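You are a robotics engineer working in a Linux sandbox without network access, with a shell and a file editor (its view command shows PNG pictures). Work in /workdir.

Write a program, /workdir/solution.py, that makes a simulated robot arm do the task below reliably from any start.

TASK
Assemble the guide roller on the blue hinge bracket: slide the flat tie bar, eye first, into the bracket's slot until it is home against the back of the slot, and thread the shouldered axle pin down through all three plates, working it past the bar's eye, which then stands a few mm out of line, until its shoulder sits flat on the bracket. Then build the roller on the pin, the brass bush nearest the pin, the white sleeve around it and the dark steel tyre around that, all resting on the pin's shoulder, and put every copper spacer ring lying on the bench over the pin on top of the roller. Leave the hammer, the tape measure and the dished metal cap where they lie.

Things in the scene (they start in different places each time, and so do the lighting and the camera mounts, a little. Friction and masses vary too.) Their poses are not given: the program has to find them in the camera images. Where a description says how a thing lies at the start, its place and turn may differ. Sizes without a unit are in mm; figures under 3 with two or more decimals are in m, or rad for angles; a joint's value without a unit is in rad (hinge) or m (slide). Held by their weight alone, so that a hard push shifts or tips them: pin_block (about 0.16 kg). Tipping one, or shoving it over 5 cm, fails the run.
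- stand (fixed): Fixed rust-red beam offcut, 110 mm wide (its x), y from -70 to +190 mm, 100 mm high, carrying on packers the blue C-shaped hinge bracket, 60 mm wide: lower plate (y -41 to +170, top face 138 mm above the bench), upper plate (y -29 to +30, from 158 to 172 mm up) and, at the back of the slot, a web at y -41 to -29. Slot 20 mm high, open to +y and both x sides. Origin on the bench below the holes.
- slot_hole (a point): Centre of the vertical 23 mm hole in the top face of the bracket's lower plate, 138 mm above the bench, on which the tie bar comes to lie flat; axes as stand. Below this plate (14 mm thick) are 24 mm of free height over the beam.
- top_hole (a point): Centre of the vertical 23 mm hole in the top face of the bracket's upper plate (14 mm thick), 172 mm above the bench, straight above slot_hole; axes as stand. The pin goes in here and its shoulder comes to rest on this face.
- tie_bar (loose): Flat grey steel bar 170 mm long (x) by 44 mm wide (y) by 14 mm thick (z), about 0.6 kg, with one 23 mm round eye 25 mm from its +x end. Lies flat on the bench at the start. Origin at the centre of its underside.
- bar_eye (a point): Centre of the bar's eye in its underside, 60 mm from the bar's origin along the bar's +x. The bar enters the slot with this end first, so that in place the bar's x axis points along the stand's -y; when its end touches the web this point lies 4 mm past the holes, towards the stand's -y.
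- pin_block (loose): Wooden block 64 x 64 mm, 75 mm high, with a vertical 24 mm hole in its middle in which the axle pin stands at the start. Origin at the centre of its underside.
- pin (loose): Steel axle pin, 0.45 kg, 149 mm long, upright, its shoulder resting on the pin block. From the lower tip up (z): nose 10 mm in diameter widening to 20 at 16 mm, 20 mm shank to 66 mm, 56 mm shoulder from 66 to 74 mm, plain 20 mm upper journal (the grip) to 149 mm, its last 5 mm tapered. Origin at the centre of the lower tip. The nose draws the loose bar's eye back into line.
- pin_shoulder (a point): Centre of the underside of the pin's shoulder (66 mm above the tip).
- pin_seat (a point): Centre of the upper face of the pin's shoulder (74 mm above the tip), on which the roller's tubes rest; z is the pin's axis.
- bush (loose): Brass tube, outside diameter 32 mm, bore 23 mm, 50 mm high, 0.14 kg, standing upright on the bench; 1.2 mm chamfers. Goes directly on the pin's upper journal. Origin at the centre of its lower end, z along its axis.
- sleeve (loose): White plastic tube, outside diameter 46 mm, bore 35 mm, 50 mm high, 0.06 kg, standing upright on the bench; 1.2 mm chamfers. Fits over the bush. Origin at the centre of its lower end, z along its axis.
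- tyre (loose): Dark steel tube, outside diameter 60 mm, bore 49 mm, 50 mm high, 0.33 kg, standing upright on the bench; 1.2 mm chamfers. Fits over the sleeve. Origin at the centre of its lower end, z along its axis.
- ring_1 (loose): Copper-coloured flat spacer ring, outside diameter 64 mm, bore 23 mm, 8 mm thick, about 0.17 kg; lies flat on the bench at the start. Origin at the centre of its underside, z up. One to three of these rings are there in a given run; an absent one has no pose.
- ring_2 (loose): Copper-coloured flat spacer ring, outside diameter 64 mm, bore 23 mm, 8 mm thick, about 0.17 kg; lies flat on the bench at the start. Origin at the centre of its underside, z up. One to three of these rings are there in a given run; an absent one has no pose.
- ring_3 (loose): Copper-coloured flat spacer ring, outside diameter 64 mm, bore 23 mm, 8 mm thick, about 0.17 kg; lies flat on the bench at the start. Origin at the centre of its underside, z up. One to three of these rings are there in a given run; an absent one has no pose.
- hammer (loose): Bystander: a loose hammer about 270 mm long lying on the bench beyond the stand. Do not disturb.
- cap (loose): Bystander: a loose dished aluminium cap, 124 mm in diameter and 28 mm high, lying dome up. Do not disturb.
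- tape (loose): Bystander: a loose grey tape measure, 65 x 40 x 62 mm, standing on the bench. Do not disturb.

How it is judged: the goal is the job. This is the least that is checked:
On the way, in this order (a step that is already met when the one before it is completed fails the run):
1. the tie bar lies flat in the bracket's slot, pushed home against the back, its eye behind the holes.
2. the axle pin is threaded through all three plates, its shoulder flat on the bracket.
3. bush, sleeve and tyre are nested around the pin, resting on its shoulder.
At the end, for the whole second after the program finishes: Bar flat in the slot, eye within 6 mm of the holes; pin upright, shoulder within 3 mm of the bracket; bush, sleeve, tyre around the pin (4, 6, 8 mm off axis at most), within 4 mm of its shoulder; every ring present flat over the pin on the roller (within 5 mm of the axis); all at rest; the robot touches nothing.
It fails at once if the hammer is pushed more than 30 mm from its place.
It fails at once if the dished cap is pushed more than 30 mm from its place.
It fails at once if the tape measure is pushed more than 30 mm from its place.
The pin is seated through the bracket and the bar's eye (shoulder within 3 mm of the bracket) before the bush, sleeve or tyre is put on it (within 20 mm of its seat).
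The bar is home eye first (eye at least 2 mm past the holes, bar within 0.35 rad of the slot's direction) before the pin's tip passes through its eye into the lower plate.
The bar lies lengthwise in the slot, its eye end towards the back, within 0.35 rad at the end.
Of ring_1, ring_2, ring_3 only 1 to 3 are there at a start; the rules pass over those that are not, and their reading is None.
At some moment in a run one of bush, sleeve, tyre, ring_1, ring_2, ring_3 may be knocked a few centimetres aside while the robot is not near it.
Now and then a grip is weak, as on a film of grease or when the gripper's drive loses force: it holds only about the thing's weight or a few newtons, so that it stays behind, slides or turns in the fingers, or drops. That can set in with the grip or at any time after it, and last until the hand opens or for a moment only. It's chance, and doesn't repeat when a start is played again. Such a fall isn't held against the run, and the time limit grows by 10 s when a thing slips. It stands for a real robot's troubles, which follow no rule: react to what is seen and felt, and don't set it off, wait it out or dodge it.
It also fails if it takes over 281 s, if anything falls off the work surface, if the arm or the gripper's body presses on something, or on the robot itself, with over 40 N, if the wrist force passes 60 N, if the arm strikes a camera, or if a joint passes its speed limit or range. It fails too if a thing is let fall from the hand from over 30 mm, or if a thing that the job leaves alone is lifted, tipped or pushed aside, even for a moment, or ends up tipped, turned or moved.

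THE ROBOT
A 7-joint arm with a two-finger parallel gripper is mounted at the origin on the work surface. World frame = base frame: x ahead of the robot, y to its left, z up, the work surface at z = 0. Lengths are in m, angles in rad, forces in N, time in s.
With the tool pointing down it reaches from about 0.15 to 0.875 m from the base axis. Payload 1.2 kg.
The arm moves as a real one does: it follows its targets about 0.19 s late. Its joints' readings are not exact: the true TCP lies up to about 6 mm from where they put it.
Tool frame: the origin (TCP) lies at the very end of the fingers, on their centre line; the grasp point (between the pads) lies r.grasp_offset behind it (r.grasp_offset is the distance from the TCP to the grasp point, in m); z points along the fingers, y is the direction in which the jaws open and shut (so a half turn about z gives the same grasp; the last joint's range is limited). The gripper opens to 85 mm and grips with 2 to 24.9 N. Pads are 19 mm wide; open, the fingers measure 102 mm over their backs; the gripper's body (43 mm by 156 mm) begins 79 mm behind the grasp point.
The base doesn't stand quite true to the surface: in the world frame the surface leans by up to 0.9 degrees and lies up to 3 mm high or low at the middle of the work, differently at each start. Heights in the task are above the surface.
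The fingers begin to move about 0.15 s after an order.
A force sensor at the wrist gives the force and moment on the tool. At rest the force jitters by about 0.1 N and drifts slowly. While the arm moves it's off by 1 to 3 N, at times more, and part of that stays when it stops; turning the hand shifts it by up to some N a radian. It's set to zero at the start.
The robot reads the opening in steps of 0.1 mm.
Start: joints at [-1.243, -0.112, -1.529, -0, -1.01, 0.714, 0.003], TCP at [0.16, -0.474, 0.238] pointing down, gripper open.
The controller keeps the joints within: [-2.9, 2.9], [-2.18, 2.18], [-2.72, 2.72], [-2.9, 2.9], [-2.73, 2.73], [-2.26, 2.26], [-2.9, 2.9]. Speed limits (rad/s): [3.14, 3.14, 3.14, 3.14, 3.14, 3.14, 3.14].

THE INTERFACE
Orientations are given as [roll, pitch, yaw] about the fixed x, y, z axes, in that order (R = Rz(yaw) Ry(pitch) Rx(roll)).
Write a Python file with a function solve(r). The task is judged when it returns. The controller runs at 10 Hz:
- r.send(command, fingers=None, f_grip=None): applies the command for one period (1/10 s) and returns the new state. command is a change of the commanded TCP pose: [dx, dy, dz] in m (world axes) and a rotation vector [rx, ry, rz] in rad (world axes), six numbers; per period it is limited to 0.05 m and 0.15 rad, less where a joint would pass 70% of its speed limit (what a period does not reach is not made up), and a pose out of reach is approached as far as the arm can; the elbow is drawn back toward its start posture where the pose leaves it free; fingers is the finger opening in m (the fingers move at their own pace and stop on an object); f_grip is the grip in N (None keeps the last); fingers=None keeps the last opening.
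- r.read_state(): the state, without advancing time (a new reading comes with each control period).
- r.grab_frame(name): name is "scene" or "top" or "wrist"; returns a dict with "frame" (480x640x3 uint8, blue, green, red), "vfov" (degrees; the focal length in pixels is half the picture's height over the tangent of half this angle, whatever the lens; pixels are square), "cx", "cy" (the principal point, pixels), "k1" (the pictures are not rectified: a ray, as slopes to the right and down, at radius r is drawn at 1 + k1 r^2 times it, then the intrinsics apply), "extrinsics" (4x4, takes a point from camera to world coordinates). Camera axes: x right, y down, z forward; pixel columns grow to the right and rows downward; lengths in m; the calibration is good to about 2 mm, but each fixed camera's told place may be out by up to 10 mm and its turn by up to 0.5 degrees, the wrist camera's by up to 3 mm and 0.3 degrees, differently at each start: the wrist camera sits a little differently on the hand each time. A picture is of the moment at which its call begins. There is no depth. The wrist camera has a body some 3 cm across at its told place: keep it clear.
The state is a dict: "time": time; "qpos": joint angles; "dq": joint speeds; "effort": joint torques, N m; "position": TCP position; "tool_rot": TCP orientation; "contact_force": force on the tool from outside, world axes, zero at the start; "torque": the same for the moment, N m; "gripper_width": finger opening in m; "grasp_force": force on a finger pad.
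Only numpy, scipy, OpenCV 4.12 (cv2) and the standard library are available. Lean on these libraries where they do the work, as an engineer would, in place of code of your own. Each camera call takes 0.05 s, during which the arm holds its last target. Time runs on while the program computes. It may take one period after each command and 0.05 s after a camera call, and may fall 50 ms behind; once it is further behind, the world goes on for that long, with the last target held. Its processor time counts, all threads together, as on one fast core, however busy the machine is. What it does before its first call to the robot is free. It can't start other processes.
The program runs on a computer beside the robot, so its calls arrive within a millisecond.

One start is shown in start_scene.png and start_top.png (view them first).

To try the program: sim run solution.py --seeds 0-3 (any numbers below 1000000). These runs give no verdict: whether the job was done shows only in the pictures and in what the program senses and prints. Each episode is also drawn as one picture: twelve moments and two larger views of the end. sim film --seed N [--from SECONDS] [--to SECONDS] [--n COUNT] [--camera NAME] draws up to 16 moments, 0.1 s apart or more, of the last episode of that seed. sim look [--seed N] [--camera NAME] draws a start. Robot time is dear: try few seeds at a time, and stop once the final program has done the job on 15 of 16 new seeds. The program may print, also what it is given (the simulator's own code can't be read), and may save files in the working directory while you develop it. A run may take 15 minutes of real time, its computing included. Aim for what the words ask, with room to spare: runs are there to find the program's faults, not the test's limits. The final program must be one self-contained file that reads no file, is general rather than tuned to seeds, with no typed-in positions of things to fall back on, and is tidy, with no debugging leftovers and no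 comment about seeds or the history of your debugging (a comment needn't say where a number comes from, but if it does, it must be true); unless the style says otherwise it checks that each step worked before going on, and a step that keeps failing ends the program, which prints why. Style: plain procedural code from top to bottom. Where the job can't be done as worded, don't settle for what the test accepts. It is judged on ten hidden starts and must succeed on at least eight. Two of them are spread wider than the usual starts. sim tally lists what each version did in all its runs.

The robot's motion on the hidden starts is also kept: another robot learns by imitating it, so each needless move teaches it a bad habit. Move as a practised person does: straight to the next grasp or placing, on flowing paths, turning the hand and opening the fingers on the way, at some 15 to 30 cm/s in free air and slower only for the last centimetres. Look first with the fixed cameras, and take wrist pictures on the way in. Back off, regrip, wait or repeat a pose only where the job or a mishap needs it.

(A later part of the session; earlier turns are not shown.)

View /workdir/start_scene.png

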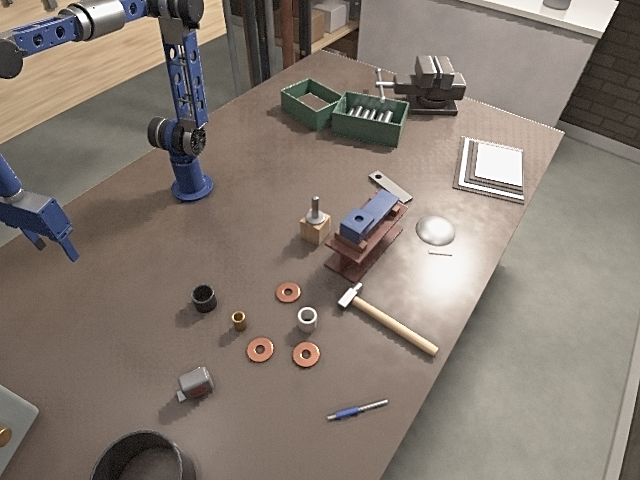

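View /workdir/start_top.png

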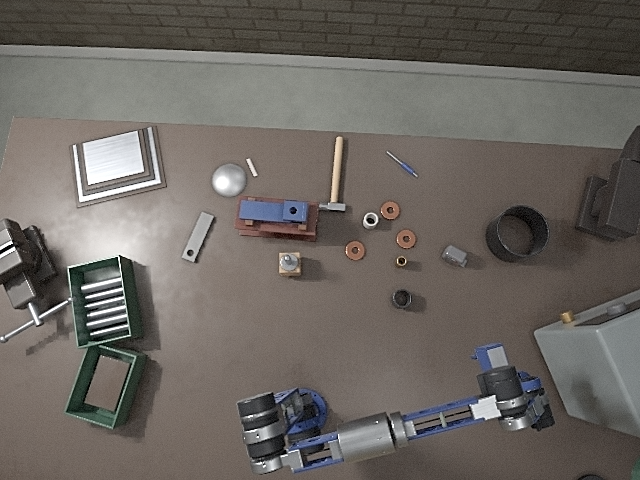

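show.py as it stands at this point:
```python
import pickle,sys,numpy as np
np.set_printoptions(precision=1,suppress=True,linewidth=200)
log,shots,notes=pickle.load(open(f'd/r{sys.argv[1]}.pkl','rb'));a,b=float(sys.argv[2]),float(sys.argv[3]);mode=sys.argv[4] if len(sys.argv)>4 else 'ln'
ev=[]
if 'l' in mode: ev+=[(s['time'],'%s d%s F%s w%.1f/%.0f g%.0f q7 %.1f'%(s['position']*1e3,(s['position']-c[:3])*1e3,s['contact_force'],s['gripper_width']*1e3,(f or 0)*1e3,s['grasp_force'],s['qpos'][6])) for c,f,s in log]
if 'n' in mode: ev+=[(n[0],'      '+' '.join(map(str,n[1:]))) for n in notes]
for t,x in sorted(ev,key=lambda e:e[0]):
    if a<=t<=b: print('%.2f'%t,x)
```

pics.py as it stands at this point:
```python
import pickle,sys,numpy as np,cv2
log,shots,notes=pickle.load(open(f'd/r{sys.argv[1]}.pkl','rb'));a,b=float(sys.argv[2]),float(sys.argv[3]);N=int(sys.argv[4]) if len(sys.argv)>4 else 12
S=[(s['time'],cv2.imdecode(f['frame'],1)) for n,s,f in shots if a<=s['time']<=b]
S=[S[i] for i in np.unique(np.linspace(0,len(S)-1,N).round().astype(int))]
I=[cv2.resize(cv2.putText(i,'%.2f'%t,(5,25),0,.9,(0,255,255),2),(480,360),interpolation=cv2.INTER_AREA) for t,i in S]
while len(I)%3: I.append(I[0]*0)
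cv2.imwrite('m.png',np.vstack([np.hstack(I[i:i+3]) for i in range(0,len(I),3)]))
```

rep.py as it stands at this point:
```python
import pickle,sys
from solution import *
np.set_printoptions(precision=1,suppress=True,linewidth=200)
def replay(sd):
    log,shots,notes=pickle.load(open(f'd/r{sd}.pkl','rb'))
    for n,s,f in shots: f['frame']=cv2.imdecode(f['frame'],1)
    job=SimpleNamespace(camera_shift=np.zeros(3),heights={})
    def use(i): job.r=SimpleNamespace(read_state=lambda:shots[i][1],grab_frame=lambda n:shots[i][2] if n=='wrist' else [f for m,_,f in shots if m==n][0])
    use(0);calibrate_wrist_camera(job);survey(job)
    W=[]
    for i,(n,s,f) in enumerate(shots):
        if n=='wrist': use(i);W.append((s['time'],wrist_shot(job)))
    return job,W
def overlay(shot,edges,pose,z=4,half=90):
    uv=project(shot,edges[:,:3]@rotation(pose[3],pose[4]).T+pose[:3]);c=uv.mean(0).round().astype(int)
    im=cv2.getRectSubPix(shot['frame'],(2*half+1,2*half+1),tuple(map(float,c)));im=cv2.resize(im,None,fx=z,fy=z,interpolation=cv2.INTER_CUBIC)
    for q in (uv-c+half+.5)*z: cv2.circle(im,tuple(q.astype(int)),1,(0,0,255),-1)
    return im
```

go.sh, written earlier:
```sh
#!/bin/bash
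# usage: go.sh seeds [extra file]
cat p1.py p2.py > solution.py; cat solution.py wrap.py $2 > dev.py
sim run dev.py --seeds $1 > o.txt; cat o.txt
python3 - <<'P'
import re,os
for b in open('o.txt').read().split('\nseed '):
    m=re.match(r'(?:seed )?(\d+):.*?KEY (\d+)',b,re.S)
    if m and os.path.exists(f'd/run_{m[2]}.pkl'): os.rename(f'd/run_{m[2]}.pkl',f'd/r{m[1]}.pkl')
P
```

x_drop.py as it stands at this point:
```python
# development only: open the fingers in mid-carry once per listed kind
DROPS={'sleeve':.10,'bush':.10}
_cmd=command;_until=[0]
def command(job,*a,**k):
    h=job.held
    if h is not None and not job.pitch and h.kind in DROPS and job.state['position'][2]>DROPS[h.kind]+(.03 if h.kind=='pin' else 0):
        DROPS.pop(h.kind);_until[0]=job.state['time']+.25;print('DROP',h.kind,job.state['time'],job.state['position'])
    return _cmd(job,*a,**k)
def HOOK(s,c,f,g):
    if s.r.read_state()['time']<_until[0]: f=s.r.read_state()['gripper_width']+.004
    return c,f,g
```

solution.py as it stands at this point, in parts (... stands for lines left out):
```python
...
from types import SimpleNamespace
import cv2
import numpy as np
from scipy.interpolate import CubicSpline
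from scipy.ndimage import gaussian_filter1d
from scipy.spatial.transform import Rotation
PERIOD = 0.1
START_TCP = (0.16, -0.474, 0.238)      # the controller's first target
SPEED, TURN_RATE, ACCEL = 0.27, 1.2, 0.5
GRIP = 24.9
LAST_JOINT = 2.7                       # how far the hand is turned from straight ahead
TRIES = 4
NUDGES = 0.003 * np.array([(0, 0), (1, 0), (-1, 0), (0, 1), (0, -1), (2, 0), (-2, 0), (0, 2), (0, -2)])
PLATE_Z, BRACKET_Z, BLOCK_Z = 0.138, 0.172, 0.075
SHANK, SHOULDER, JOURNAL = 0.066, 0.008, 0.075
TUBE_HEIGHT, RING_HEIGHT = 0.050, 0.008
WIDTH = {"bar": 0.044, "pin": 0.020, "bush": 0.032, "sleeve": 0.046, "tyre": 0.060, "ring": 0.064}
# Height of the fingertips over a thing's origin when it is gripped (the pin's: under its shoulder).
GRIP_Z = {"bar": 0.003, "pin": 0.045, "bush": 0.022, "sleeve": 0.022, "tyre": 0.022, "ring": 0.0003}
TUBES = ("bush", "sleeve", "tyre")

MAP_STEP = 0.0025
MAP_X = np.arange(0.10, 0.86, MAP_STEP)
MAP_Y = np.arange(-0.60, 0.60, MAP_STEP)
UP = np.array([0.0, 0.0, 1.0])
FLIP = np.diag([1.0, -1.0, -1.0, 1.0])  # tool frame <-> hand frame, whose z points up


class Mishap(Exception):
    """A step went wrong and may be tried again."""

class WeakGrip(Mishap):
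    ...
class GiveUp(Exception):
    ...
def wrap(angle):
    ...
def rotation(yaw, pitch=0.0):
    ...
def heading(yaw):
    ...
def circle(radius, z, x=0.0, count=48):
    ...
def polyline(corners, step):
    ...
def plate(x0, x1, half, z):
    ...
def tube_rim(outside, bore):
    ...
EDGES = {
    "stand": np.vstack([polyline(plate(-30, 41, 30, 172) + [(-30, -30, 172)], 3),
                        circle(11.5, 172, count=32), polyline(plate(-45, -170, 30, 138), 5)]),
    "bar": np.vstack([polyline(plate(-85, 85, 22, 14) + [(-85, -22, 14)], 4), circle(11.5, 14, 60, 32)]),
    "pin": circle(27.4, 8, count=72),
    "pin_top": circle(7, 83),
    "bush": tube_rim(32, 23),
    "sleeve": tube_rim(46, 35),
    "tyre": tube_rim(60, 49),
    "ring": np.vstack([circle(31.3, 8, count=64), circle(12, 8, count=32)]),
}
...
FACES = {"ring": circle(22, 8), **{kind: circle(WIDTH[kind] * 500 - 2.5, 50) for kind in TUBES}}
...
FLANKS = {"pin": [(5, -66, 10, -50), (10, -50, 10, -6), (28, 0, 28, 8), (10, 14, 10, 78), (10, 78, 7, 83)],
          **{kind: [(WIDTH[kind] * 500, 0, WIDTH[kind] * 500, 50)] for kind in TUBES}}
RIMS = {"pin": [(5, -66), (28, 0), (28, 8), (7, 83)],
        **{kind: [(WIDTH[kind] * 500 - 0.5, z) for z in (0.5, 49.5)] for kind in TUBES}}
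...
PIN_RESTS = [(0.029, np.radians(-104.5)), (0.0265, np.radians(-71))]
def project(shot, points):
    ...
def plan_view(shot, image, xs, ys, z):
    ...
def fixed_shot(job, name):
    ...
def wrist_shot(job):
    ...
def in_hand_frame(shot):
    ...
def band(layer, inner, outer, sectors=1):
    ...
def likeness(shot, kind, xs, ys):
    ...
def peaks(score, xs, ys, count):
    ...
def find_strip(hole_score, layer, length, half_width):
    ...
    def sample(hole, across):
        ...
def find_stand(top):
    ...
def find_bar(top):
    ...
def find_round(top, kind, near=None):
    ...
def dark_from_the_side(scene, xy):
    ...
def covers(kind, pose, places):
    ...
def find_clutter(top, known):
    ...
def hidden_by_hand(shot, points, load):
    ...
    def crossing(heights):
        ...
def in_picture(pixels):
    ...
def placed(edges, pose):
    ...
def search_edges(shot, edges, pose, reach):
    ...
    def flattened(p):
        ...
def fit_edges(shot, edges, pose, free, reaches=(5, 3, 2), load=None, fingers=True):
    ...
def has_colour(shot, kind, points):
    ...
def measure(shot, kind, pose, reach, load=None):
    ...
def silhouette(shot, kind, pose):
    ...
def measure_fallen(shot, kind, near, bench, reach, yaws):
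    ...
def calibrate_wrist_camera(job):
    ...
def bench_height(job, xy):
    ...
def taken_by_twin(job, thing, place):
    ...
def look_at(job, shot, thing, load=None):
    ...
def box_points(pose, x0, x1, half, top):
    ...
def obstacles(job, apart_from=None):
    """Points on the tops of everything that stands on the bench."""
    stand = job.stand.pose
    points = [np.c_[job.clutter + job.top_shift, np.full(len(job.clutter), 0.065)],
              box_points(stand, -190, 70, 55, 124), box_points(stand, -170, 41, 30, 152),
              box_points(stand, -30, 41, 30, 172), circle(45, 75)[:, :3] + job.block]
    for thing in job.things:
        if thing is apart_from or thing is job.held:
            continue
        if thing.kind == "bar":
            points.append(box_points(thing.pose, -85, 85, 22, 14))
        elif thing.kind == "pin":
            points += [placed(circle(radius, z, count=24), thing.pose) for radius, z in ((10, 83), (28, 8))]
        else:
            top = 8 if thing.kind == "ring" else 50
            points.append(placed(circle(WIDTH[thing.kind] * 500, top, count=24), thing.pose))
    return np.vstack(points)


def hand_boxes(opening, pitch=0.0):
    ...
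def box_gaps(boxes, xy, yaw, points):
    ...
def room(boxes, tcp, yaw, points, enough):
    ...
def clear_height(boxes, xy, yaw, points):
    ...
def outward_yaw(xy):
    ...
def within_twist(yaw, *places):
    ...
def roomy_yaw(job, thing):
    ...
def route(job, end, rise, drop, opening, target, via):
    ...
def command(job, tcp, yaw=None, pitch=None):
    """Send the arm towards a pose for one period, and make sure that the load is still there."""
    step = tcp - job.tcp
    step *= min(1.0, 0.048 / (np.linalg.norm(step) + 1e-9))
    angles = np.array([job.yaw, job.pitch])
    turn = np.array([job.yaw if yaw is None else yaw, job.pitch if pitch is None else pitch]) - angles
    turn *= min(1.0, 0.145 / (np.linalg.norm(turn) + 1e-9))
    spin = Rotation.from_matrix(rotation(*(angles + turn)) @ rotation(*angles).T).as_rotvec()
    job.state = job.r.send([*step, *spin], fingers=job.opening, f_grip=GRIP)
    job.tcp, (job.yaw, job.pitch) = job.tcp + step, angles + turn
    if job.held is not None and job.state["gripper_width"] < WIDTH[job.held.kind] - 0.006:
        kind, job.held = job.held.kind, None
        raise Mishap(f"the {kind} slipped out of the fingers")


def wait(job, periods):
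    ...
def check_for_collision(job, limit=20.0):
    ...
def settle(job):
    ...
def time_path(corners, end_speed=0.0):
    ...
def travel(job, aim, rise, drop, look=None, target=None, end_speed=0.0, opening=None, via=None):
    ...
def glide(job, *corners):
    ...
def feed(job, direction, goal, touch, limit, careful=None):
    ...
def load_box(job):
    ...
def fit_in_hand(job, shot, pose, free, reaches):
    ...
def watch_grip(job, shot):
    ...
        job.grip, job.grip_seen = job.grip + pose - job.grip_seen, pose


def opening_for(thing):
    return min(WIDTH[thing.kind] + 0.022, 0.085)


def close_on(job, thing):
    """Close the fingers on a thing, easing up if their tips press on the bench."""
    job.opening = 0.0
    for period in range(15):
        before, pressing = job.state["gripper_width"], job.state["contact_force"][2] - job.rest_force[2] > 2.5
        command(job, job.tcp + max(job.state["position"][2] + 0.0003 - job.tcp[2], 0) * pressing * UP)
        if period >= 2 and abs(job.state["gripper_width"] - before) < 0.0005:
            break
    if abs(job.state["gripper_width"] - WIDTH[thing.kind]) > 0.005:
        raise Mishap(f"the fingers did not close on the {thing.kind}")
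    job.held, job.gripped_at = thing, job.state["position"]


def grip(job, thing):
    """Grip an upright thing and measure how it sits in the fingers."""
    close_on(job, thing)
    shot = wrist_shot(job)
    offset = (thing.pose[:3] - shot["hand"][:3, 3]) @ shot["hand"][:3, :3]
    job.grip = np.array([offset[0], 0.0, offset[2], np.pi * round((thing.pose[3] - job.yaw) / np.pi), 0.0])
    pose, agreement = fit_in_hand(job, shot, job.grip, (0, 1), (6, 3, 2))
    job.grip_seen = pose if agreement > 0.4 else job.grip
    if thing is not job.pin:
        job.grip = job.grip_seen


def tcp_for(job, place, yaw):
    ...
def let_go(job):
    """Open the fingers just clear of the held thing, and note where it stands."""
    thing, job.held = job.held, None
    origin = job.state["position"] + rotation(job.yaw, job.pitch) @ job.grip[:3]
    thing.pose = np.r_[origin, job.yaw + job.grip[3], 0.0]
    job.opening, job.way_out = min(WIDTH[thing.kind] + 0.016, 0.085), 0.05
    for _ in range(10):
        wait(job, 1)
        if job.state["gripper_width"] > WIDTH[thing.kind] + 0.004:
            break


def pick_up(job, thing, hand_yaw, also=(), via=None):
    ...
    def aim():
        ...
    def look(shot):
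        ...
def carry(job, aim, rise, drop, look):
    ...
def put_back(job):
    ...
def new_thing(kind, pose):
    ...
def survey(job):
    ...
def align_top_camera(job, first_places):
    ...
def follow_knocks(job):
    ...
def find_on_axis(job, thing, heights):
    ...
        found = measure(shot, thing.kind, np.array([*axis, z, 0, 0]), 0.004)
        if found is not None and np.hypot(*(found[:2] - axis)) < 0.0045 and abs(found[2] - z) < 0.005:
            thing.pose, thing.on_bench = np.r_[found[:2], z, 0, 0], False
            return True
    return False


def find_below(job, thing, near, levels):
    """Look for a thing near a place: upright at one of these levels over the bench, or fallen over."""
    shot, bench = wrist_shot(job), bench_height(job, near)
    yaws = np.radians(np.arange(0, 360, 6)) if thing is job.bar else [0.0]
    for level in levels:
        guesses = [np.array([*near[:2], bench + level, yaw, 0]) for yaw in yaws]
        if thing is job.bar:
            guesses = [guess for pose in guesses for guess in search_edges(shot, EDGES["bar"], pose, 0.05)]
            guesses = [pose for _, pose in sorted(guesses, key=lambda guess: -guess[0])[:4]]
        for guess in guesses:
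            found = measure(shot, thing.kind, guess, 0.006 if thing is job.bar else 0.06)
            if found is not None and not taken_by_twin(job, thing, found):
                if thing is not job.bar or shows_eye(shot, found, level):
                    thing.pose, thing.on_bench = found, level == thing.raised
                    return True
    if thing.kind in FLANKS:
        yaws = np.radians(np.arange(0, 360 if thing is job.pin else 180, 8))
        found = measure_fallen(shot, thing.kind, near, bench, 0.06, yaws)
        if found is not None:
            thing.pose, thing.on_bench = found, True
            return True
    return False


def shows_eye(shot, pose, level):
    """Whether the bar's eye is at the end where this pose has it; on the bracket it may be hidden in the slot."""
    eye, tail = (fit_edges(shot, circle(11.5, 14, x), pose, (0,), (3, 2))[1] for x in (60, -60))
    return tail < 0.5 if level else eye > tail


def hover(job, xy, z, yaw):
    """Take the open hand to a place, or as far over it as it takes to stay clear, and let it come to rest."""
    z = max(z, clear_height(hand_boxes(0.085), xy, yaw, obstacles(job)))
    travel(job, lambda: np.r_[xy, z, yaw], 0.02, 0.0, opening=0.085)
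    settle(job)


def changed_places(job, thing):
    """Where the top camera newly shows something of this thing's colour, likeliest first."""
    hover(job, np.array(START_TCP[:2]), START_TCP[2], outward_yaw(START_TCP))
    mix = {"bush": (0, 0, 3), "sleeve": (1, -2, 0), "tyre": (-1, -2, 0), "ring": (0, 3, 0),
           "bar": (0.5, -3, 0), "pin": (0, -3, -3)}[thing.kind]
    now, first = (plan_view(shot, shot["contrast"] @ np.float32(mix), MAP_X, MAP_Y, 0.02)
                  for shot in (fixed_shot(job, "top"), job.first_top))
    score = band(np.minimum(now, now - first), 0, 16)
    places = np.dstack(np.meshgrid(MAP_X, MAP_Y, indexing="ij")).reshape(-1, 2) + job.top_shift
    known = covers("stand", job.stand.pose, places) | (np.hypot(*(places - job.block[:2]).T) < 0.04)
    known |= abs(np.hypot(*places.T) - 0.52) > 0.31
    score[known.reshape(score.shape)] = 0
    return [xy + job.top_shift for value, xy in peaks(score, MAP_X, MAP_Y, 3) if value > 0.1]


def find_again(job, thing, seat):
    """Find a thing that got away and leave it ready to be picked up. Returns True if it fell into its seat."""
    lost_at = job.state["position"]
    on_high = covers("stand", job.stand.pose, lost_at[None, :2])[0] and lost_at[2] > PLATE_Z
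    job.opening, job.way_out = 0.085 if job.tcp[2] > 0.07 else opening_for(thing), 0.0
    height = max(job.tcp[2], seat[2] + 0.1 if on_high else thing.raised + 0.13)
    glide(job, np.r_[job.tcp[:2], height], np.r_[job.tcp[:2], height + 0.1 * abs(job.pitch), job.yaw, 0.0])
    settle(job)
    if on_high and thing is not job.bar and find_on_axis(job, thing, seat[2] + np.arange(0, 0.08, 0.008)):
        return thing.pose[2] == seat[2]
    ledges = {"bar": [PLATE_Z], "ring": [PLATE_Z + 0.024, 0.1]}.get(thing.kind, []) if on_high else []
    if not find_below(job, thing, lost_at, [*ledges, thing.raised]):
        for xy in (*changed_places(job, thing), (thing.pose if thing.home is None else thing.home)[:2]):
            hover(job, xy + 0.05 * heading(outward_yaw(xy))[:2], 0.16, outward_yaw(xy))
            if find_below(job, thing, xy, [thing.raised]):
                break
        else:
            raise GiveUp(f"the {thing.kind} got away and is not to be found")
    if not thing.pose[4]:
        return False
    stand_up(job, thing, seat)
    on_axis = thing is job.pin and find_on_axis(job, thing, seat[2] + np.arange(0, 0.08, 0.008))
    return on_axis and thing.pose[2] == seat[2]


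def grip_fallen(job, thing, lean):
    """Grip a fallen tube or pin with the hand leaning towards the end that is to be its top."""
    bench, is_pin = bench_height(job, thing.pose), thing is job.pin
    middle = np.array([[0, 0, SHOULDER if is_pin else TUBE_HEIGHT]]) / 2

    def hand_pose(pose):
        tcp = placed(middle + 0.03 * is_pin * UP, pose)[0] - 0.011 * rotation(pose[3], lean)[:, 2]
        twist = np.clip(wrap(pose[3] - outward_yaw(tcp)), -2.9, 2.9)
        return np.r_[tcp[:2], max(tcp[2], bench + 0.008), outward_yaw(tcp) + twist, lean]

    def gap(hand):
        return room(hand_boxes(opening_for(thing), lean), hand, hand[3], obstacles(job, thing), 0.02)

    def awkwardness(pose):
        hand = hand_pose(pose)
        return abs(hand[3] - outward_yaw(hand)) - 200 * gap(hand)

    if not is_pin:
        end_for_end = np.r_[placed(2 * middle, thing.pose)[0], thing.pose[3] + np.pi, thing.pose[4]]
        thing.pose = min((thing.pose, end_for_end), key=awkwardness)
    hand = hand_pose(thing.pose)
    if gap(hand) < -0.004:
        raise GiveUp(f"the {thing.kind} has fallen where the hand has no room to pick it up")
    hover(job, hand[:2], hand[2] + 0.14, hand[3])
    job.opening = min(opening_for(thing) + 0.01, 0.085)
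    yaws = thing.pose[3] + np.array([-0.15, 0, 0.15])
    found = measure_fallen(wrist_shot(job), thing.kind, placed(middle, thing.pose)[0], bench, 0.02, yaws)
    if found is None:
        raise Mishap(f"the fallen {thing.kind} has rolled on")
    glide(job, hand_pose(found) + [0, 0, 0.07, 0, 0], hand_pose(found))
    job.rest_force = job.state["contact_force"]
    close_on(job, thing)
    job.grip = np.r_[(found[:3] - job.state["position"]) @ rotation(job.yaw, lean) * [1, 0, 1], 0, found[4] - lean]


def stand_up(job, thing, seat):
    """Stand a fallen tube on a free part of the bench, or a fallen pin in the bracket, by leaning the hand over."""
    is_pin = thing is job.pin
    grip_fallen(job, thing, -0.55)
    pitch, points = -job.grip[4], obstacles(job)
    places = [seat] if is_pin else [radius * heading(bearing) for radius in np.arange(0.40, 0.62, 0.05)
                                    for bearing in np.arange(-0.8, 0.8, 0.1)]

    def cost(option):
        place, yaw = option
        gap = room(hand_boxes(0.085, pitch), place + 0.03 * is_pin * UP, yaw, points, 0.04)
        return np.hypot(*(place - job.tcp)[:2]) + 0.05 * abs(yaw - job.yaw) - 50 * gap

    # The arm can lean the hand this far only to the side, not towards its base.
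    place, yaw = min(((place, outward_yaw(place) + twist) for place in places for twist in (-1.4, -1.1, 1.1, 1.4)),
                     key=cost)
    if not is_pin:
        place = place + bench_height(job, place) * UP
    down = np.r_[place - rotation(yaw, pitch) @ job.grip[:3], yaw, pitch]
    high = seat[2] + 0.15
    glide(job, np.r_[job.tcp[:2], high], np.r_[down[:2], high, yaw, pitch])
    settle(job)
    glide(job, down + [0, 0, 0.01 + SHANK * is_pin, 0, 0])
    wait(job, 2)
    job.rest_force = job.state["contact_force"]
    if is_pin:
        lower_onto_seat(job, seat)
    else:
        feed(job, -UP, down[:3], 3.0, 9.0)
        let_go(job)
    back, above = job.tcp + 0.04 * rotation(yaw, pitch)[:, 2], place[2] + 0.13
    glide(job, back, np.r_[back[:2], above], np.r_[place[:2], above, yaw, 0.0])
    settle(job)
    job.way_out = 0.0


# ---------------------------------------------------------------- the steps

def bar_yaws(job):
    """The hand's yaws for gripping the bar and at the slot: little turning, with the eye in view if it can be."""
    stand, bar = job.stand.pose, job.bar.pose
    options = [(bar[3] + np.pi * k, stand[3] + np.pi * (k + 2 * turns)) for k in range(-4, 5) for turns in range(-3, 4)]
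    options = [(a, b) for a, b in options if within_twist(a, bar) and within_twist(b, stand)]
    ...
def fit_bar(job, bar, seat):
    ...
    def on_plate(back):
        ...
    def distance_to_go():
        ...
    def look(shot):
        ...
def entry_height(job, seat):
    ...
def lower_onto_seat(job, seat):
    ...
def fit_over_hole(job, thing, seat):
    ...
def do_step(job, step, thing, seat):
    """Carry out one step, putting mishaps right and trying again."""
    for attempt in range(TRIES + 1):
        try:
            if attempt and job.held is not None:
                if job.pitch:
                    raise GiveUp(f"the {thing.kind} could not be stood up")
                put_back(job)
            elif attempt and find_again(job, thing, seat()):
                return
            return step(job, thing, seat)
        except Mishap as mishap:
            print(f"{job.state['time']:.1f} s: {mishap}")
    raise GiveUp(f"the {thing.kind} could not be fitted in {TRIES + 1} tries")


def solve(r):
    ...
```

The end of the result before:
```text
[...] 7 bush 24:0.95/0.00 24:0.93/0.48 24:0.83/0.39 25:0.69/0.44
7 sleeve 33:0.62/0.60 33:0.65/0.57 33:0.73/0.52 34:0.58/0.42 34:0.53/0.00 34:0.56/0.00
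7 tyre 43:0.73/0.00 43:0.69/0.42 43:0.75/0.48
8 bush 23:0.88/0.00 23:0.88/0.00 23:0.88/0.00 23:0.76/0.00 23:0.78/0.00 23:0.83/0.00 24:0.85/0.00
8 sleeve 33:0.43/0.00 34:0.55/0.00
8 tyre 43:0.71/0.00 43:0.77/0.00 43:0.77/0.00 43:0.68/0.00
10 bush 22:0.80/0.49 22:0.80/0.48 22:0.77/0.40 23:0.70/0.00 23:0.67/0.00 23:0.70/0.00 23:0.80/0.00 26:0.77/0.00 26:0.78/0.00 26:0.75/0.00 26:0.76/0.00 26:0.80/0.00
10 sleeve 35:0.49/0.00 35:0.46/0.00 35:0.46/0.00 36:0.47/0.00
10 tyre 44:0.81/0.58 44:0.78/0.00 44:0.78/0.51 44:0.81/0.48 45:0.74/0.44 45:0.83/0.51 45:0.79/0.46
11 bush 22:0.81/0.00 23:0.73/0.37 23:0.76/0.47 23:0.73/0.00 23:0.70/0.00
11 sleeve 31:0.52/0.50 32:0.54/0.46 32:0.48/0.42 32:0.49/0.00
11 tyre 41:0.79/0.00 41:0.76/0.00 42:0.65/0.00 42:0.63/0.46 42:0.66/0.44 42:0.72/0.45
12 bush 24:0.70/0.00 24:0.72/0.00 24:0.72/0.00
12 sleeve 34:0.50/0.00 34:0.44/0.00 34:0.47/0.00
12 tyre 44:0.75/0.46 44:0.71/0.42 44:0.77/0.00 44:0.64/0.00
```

```bash
cd /workdir && python3 - <<'E'
s=open('p2.py').read()
def rep(a,b):
    global s
    assert s.count(a)==1,a
    s=s.replace(a,b)
rep('''job.state["gripper_width"] < WIDTH[job.held.kind] - 0.006:''','''job.state["gripper_width"] < job.span - 0.006:''')
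rep('''def close_on(job, thing):
    """Close the fingers on a thing, easing up if their tips press on the bench."""''','''def close_on(job, thing, span):
    """Close the fingers on a thing that is this wide, easing up if their tips press on the bench."""''')
rep('''job.state["gripper_width"] - WIDTH[thing.kind]) > 0.005''','''job.state["gripper_width"] - span) > 0.005''')
rep('''job.held, job.gripped_at = thing, job.state["position"]''','''job.held, job.span, job.gripped_at = thing, span, job.state["position"]''')
rep('''    close_on(job, thing)
    shot =''','''    close_on(job, thing, WIDTH[thing.kind])
    shot =''')
rep("min(WIDTH[thing.kind] + 0.016, 0.085), 0.05","min(job.span + 0.016, 0.085), 0.05")
rep('''job.state["gripper_width"] > WIDTH[thing.kind] + 0.004''','''job.state["gripper_width"] > job.span + 0.004''')
a=s.index('def find_below'); b=s.index('def shows_eye')
s=s[:a]+'''def find_below(job, thing, near, levels):
    """Look for a thing near a place: upright at one of these levels over the bench, or fallen over."""
    shot, bench, finds = wrist_shot(job), bench_height(job, near), []

    def consider(pose, edges, on_bench):
        finds.append((fit_edges(shot, edges, pose, (0, 1), (2,))[1], pose, on_bench))

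    yaws = np.radians(np.arange(0, 360, 6)) if thing is job.bar else [0.0]
    for level in levels:
        guesses = [np.array([*near[:2], bench + level, yaw, 0]) for yaw in yaws]
        if thing is job.bar:
            guesses = [guess for pose in guesses for guess in search_edges(shot, EDGES["bar"], pose, 0.05)]
            guesses = [pose for _, pose in sorted(guesses, key=lambda guess: -guess[0])[:4]]
        for guess in guesses:
            found = measure(shot, thing.kind, guess, 0.006 if thing is job.bar else 0.06)
            if found is not None and not taken_by_twin(job, thing, found):
                if thing is not job.bar or shows_eye(shot, found, level):
                    consider(found, EDGES[thing.kind], level == thing.raised)
    if thing.kind in FLANKS:
        yaws = np.radians(np.arange(0, 360 if thing is job.pin else 180, 8))
        found = measure_fallen(shot, thing.kind, near, bench, 0.06, yaws)
        if found is not None:
            consider(found, silhouette(shot, thing.kind, found), True)
    if finds:
        _, thing.pose, thing.on_bench = max(finds, key=lambda find: find[0])
    return bool(finds)


'''+s[b:]
a=s.index('def grip_fallen'); b=s.index('    def cost(option):')
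s=s[:a]+'''def grip_fallen(job, thing, lean):
    """Grip a fallen tube or pin, or return False if the hand has no room for that.

    A leaning hand leans towards the end that is to be the top. An upright hand takes a tube by its two ends.
    """
    bench, is_pin = bench_height(job, thing.pose), thing is job.pin
    middle, by_ends = np.array([[0, 0, SHOULDER if is_pin else TUBE_HEIGHT]]) / 2, not (lean or is_pin)
    span = TUBE_HEIGHT if by_ends else WIDTH[thing.kind]
    opening = min(span + 0.03, 0.085)

    def hand_pose(pose):
        tcp = placed(middle + 0.03 * is_pin * UP, pose)[0] - 0.011 * rotation(pose[3], lean)[:, 2]
        height = bench + WIDTH[thing.kind] - 0.016 if by_ends else max(tcp[2], bench + 0.008)
        twist = np.clip(wrap(pose[3] + by_ends * np.pi / 2 - outward_yaw(tcp)), -2.9, 2.9)
        return np.r_[tcp[:2], height, outward_yaw(tcp) + twist, lean]

    def gap(hand):
        return room(hand_boxes(opening, lean), hand, hand[3], obstacles(job, thing), 0.02)

    def awkwardness(pose):
        hand = hand_pose(pose)
        return abs(hand[3] - outward_yaw(hand)) - 200 * gap(hand)

    if not is_pin:
        end_for_end = np.r_[placed(2 * middle, thing.pose)[0], thing.pose[3] + np.pi, thing.pose[4]]
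        thing.pose = min((thing.pose, end_for_end), key=awkwardness)
    hand = hand_pose(thing.pose)
    if gap(hand) < -0.003:
        return False
    hover(job, hand[:2], hand[2] + 0.14, hand[3])
    yaws = thing.pose[3] + np.array([-0.15, 0, 0.15])
    found = measure_fallen(wrist_shot(job), thing.kind, placed(middle, thing.pose)[0], bench, 0.02, yaws)
    if found is None:
        raise Mishap(f"the fallen {thing.kind} has rolled on")
    thing.pose, job.opening = found, opening
    glide(job, hand_pose(found) + [0, 0, 0.07, 0, 0], hand_pose(found))
    job.rest_force = job.state["contact_force"]
    close_on(job, thing, span)
    job.grip = np.r_[(found[:3] - job.state["position"]) @ rotation(job.yaw, lean) * [1, 0, 1], 0, found[4] - lean]
    return True


def move_into_the_open(job, thing):
    """Lift a fallen tube or pin out of a cramped place and lay it down nearby, where there is room."""
    if not grip_fallen(job, thing, 0.0):
        raise GiveUp(f"the {thing.kind} has fallen where the hand has no room to pick it up")
    points, start, lying = obstacles(job), job.tcp, thing.pose

    def cost(place):
        return np.hypot(*(place - start)[:2]) - 10 * np.min(np.hypot(*(points - place).T[:2]), initial=0.12)

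    place = min((place for place in SPARE_PLACES if abs(job.yaw - outward_yaw(place)) < 2.9), key=cost)
    shift = np.r_[(place - start)[:2], bench_height(job, place) - bench_height(job, start)]
    down, high = start + shift, job.stand.pose[2] + BRACKET_Z + 0.15
    glide(job, np.r_[start[:2], high], np.r_[down[:2], high], down + 0.01 * UP)
    wait(job, 2)
    job.rest_force = job.state["contact_force"]
    feed(job, -UP, down, 3.0, 9.0)
    let_go(job)
    thing.pose = lying + np.r_[shift, 0, 0]
    glide(job, down + 0.07 * UP)


def stand_up(job, thing, seat):
    """Stand a fallen tube on a free part of the bench, or a fallen pin in the bracket, by leaning the hand over."""
    if not grip_fallen(job, thing, -LEAN):
        move_into_the_open(job, thing)
        if not grip_fallen(job, thing, -LEAN):
            raise GiveUp(f"there is no room to stand the {thing.kind} up")
    is_pin, pitch, points = thing is job.pin, -job.grip[4], obstacles(job)
    places = [seat] if is_pin else SPARE_PLACES

'''+s[b:]
rep("                if job.pitch:\n","                if thing.pose[4]:\n")
open('p2.py','w').write(s)
s=open('p1.py').read()
rep('''TRIES = 4
''','''LEAN = 0.55                            # how far the hand leans to grip a thing that has fallen over
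TRIES = 4
''')
rep('''UP = np.array''','''# Within easy reach: where a fallen thing may be set down, if the place is free.
SPARE_PLACES = [radius * np.array([np.cos(bearing), np.sin(bearing), 0.0])
                for radius in np.arange(0.40, 0.62, 0.05) for bearing in np.arange(-0.8, 0.8, 0.1)]
UP = np.array''')
open('p1.py','w').write(s)
E
sed -i "s/not job.pitch and/not h.pose[4] and/" x_drop.py; ./go.sh 3 x_drop.py; awk 'length>120{print FILENAME":"FNR": "length}' solution.py; sim tally | tail -2
```

```text
seed 3: ran (33.77 s, 1.07 s of it while the program computed)
  peaks (forces smoothed over 0.04 s; joint_speed as a share of its limit): {'wrist_N': 13.35, 'joint_speed': 0.38}
  printed:
    DROP bush 26.625 [ 0.6413 -0.2226  0.1185]
    27.2 s: the bush slipped out of the fingers
      fallen 27.8 None
    30.6 s: the fingers did not close on the bush
      fallen 32.4 [ 0.5196 -0.1236  0.0115  2.9362 -1.5708]
    Stopped: the bush has fallen where the hand has no room to pick it up
    bar 3.0 | bar> 0.0 | pin 1.1
    KEY 2307239 T 32.3917
    WEAK [(27.0, 0.0, 35.0), (27.1, 0.0, 32.2), (27.2, 0.0, 20.9), (30.6, 0.0, 0.4)] 4
seed 3 drawn, picture: /workdir/pics/film_55_3.png
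1 run
version 16, dev.py: 1 runs, on seeds 3; peak wrist force 13 N, highest fall 101 mm, largest shift of a thing to be left alone 2 mm
The program as it stands hasn't run.
```

```bash
cd /workdir && python3 show.py 3 26 33 n | cut -c1-150; python3 pics.py 3 26.5 33 9
```

View /workdir/m.png

```text
26.43       hand [   -0.2     0.2   -23.  -3141.6     0. ] 0.86
26.88       hand [   -0.2     0.2   -26.8 -3141.6     0. ] 0.87
27.73       bush [ 568.6 -156.4   -3.4    0.     0. ]
27.88       bush [ 568.9 -156.3   -3.9    0.     0. ]
28.77       bush [ 567.1 -158.6   -3.9    0.     0. ]
29.07       bush [ 566.2 -161.5   -4.     0.     0. ]
29.23       bush [ 565.5 -162.9   -4.2    0.     0. ]
```

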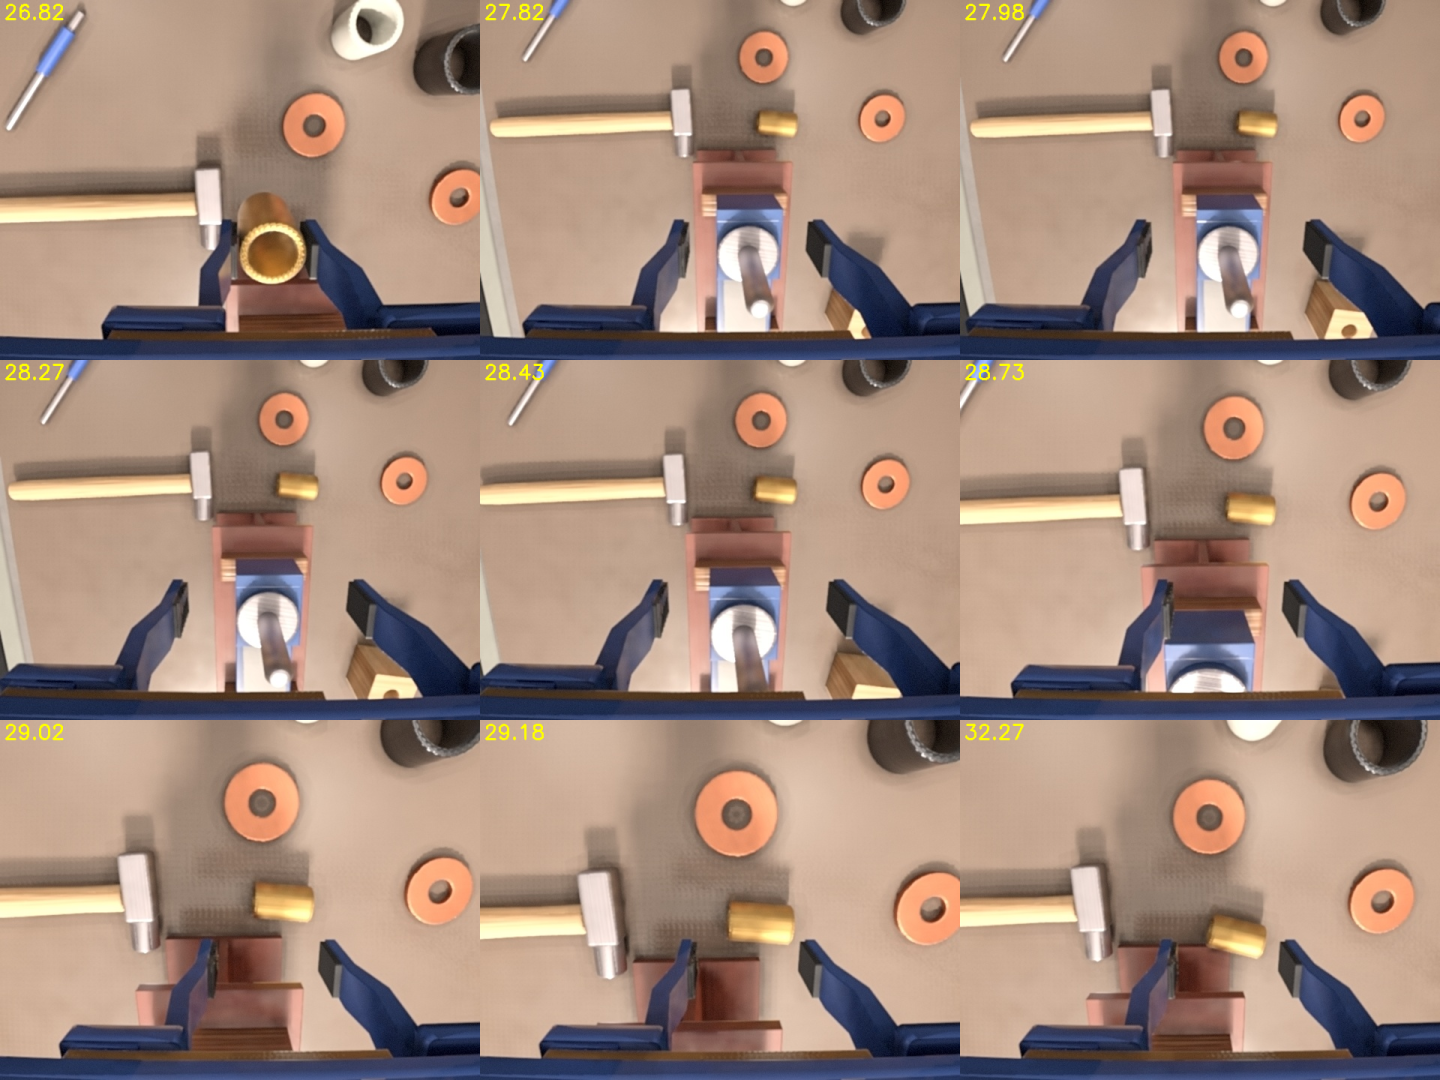

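```bash
cd /workdir && python3 - <<'E'
s=open('p2.py').read()
def rep(a,b):
    global s
    assert s.count(a)==1,a
    s=s.replace(a,b)
rep("found = measure_fallen(shot, thing.kind, near, bench, 0.06, yaws)","found = measure_fallen(shot, thing.kind, finds[0][1] if finds else near, bench, 0.06, yaws)")
rep('''              box_points(stand, -190, 70, 55, 124), box_points(stand, -170, 41, 30, 152),
              box_points(stand, -30, 41, 30, 172), circle(45, 75)[:, :3] + job.block]''','''              box_points(stand, -190, 70, 55, 100), box_points(stand, -180, 50, 55, 124),
              box_points(stand, -170, 41, 30, 152), box_points(stand, -30, 41, 30, 172),
              circle(45, 75)[:, :3] + job.block]''')
open('p2.py','w').write(s)
E
./go.sh 3 x_drop.py; awk 'length>120{print FILENAME":"FNR": "length}' solution.py; sim tally | tail -2
```

```text
seed 3: ran (29.17 s, 0.97 s of it while the program computed)
  peaks (forces smoothed over 0.04 s; joint_speed as a share of its limit): {'wrist_N': 8.6, 'joint_speed': 0.38}
  printed:
    DROP bush 26.6 [ 0.6412 -0.2225  0.1185]
    27.1 s: the bush slipped out of the fingers
      fallen 27.8 [ 0.5853 -0.1252  0.0127  2.3781 -1.5708]
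    Stopped: the bush has fallen where the hand has no room to pick it up
    bar 3.0 | bar> -0.0 | pin 1.0
    KEY 2307239 T 27.7833
    WEAK [(26.9, 0.0, 34.7), (27.1, 0.0, 31.9), (27.1, 0.0, 20.6)] 3
seed 3 drawn, picture: /workdir/pics/film_56_3.png
1 run
version 17, dev.py: 1 runs, on seeds 3; peak wrist force 9 N, highest fall 117 mm, largest shift of a thing to be left alone 2 mm
The program as it stands hasn't run.
```

```bash
cd /workdir && python3 - <<'E'
s=open('p2.py').read()
def rep(a,b):
    global s
    assert s.count(a)==1,a
    s=s.replace(a,b)
a=s.index("    if not find_below(job, thing, lost_at"); b=s.index("    if not thing.pose[4]:\n        return False")
s=s[:a]+'''    home = (thing.pose if thing.home is None else thing.home)[:2].copy()
    found = find_below(job, thing, lost_at, [*ledges, thing.raised])
    if found and thing.kind in FLANKS and height > thing.raised + 0.18:  # too far off to tell how it lies
        found = find_from_above(job, thing, thing.pose[:2])
    if not found and not any(find_from_above(job, thing, xy) for xy in (*changed_places(job, thing), home)):
        raise GiveUp(f"the {thing.kind} got away and is not to be found")
'''+s[b:]
rep('''def changed_places(job, thing):''','''def find_from_above(job, thing, xy):
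    """Look for a thing on the bench from as close over a place as the hand can get."""
    boxes, points = hand_boxes(0.085), obstacles(job)
    views = [(xy + 0.04 * heading(yaw)[:2], yaw) for yaw in outward_yaw(xy) + np.linspace(-2.4, 2.4, 13)]
    place, yaw = min(views, key=lambda view: max(clear_height(boxes, *view, points), 0.16)
                     + 0.01 * abs(view[1] - job.yaw))
    hover(job, place, 0.16, yaw)
    return find_below(job, thing, xy, [thing.raised])


def changed_places(job, thing):''')
open('p2.py','w').write(s)
E
./go.sh 3 x_drop.py; awk 'length>120{print FILENAME":"FNR": "length}' solution.py; sim tally | tail -2
```

```text
seed 3: ran (36.23 s, 1.03 s of it while the program computed)
  peaks (forces smoothed over 0.04 s; joint_speed as a share of its limit): {'wrist_N': 8.62, 'joint_speed': 0.38}
  printed:
    DROP bush 26.6167 [ 0.6413 -0.2225  0.1185]
    27.2 s: the bush slipped out of the fingers
      fallen 27.8 None
      fallen 34.9 [ 0.575  -0.132   0.0119  0.3915 -1.5708]
    Stopped: the bush has fallen where the hand has no room to pick it up
    bar 2.9 | bar> 0.0 | pin 1.0
    KEY 2307239 T 34.85
    WEAK [(27.0, 0.0, 35.0), (27.1, 0.0, 32.2), (27.2, 0.0, 20.9)] 3
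seed 3 drawn, picture: /workdir/pics/film_57_3.png
1 run
version 18, dev.py: 1 runs, on seeds 3; peak wrist force 9 N, highest fall 114 mm, largest shift of a thing to be left alone 2 mm
The program as it stands hasn't run.
```

```bash
cd /workdir && python3 show.py 3 15 36 n | grep -v hand | tail -5; python3 show.py 3 0 14 n | grep stand | tail -1; python3 pics.py 3 27 36 3
```

View /workdir/m.png

```text
24.17       bush [ 651.2 -269.9   -3.5    0.     0. ]
24.32       bush [ 650.6 -270.1   -3.5    0.     0. ]
24.47       bush [ 650.4 -270.4   -3.5    0.     0. ]
24.62       bush [ 650.2 -270.5   -3.6    0.     0. ]
24.77       bush [ 650.1 -270.2   -3.7    0.     0. ]
4.01       stand [ 599.   -42.9   -3.3 4760.3    0. ]
```

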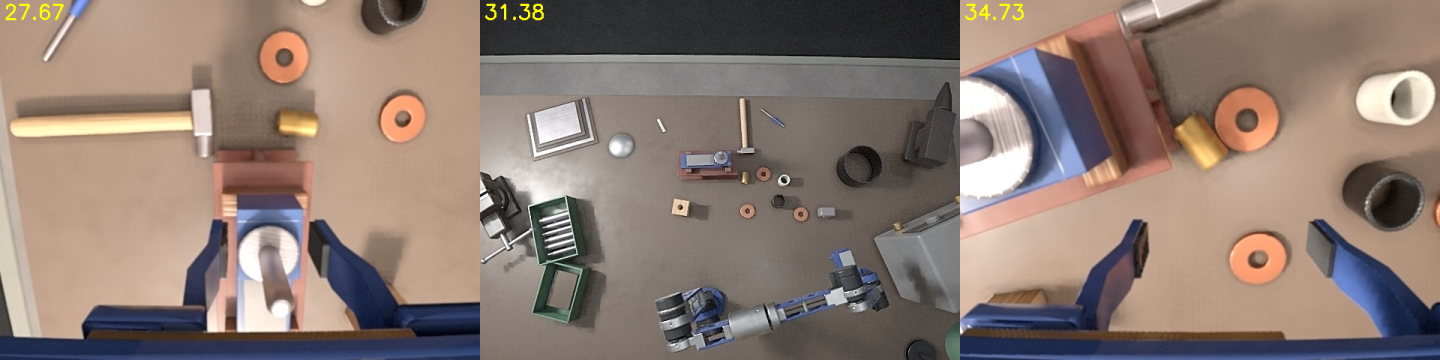

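```bash
cd /workdir && sed -i "s/^DROPS=.*/DROPS={'sleeve':.085,'bush':.085,'tyre':.085}/" x_drop.py; cat x_drop.py > x_cramp.py; cat >> x_cramp.py <<'E'
_gf=grip_fallen;_seen=set()
def grip_fallen(job,thing,lean):
    if lean and thing.kind not in _seen: _seen.add(thing.kind); print('forced cramped',thing.kind); return False
    return _gf(job,thing,lean)
E
./go.sh 12 x_cramp.py; sim tally | tail -2
```

```text
seed 12: ran (52.38 s, 1.28 s of it while the program computed)
  peaks (forces smoothed over 0.04 s; joint_speed as a share of its limit): {'wrist_N': 9.74, 'joint_speed': 0.33}
  printed:
    21.5 s: a sleeve has been knocked aside
    DROP bush 26.8583 [ 0.5538 -0.3263  0.093 ]
    27.4 s: the bush slipped out of the fingers
      fallen 28.0 None
      fallen 35.4 None
    DROP sleeve 47.7583 [ 0.6955 -0.1795  0.0936]
    48.4 s: the sleeve slipped out of the fingers
      fallen 49.0 [ 0.6726 -0.0614  0.0239  1.6862 -1.5708]
      fallen 51.0 [ 0.6715 -0.0615  0.024   1.7018 -1.5708]
    forced cramped sleeve
    Stopped: the sleeve has fallen where the hand has no room to pick it up
    bar 2.7 | bar> -1.4 | pin 2.7 | bush -2.9
    KEY 2171960 T 50.9667
    WEAK [(27.2, 0.0, 35.0), (27.3, 0.0, 32.3), (27.4, 0.0, 21.0), (48.2, 0.0, 50.3), (48.3, 0.0, 47.7), (48.4, 0.0, 36.4)] 6
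seed 12 drawn, picture: /workdir/pics/film_58_12.png
1 run
version 19, dev.py: 1 runs, on seeds 12; peak wrist force 10 N, highest fall 68 mm, largest shift of a thing to be left alone 2 mm
The program as it stands hasn't run.
```

```bash
cd /workdir && python3 show.py 12 0 14 n | grep stand | tail -1; python3 pics.py 12 48 52 3
```

View /workdir/m.png

```text
4.76       stand [ 657.2  149.6   -1.1 4601.2    0. ]
```

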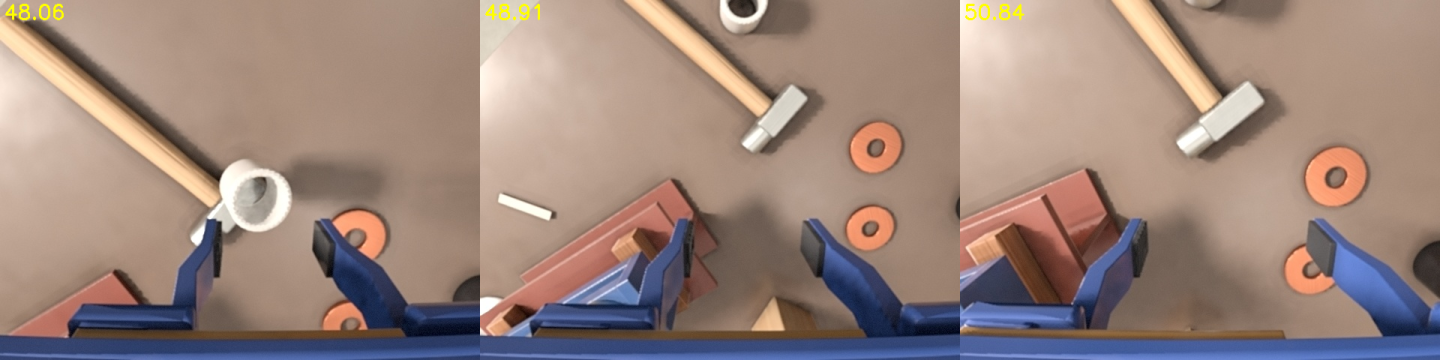

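```bash
cd /workdir && python3 - <<'E'
s=open('p2.py').read()
def rep(a,b):
    global s
    assert s.count(a)==1,a
    s=s.replace(a,b)
rep('''        finds.append((fit_edges(shot, edges, pose, (0, 1), (2,))[1], pose, on_bench))
''','''        to_bystanders = job.clutter + job.top_shift - placed(edges, pose).mean(0)[:2]
        if not on_bench or (np.hypot(*to_bystanders.T) > 0.008).all():
            finds.append((fit_edges(shot, edges, pose, (0, 1), (2,))[1], pose, on_bench))
''')
open('p2.py','w').write(s)
E
cat p1.py p2.py > solution.py; cat > t_cl.py <<'E'
from rep import *
ims=[]
for sd in (3,7,8,10,11,12):
    job,W=replay(sd); im=job.first_top['frame'].copy()
    for q in project(job.first_top,np.c_[job.clutter,np.full(len(job.clutter),.045)]): cv2.circle(im,tuple(q.round().astype(int)),0,(0,0,255),-1)
    ims.append(im[100:440])
    print(sd,[(t.kind,round(np.hypot(*(job.clutter-t.pose[:2]).T).min()*1e3)) for t in job.things])
cv2.imwrite('m.png',np.vstack([np.hstack(ims[i:i+2]) for i in (0,2,4)]))
E
python3 t_cl.py
```

View /workdir/m.png

```text
3 [('bar', 107), ('pin', 339), ('bush', 84), ('sleeve', 187), ('tyre', 178), ('ring', 261), ('ring', 104), ('ring', 70)]
7 [('bar', 160), ('pin', 163), ('bush', 189), ('sleeve', 115), ('tyre', 129), ('ring', 81), ('ring', 172)]
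8 [('bar', 173), ('pin', 280), ('bush', 54), ('sleeve', 177), ('tyre', 156), ('ring', 245), ('ring', 158), ('ring', 158)]
10 [('bar', 62), ('pin', 320), ('bush', 67), ('sleeve', 131), ('tyre', 76), ('ring', 128), ('ring', 183)]
11 [('bar', 93), ('pin', 260), ('bush', 153), ('sleeve', 125), ('tyre', 269), ('ring', 109), ('ring', 205)]
12 [('bar', 164), ('pin', 254), ('bush', 103), ('sleeve', 123), ('tyre', 211), ('ring', 178), ('ring', 136), ('ring', 108)]
```

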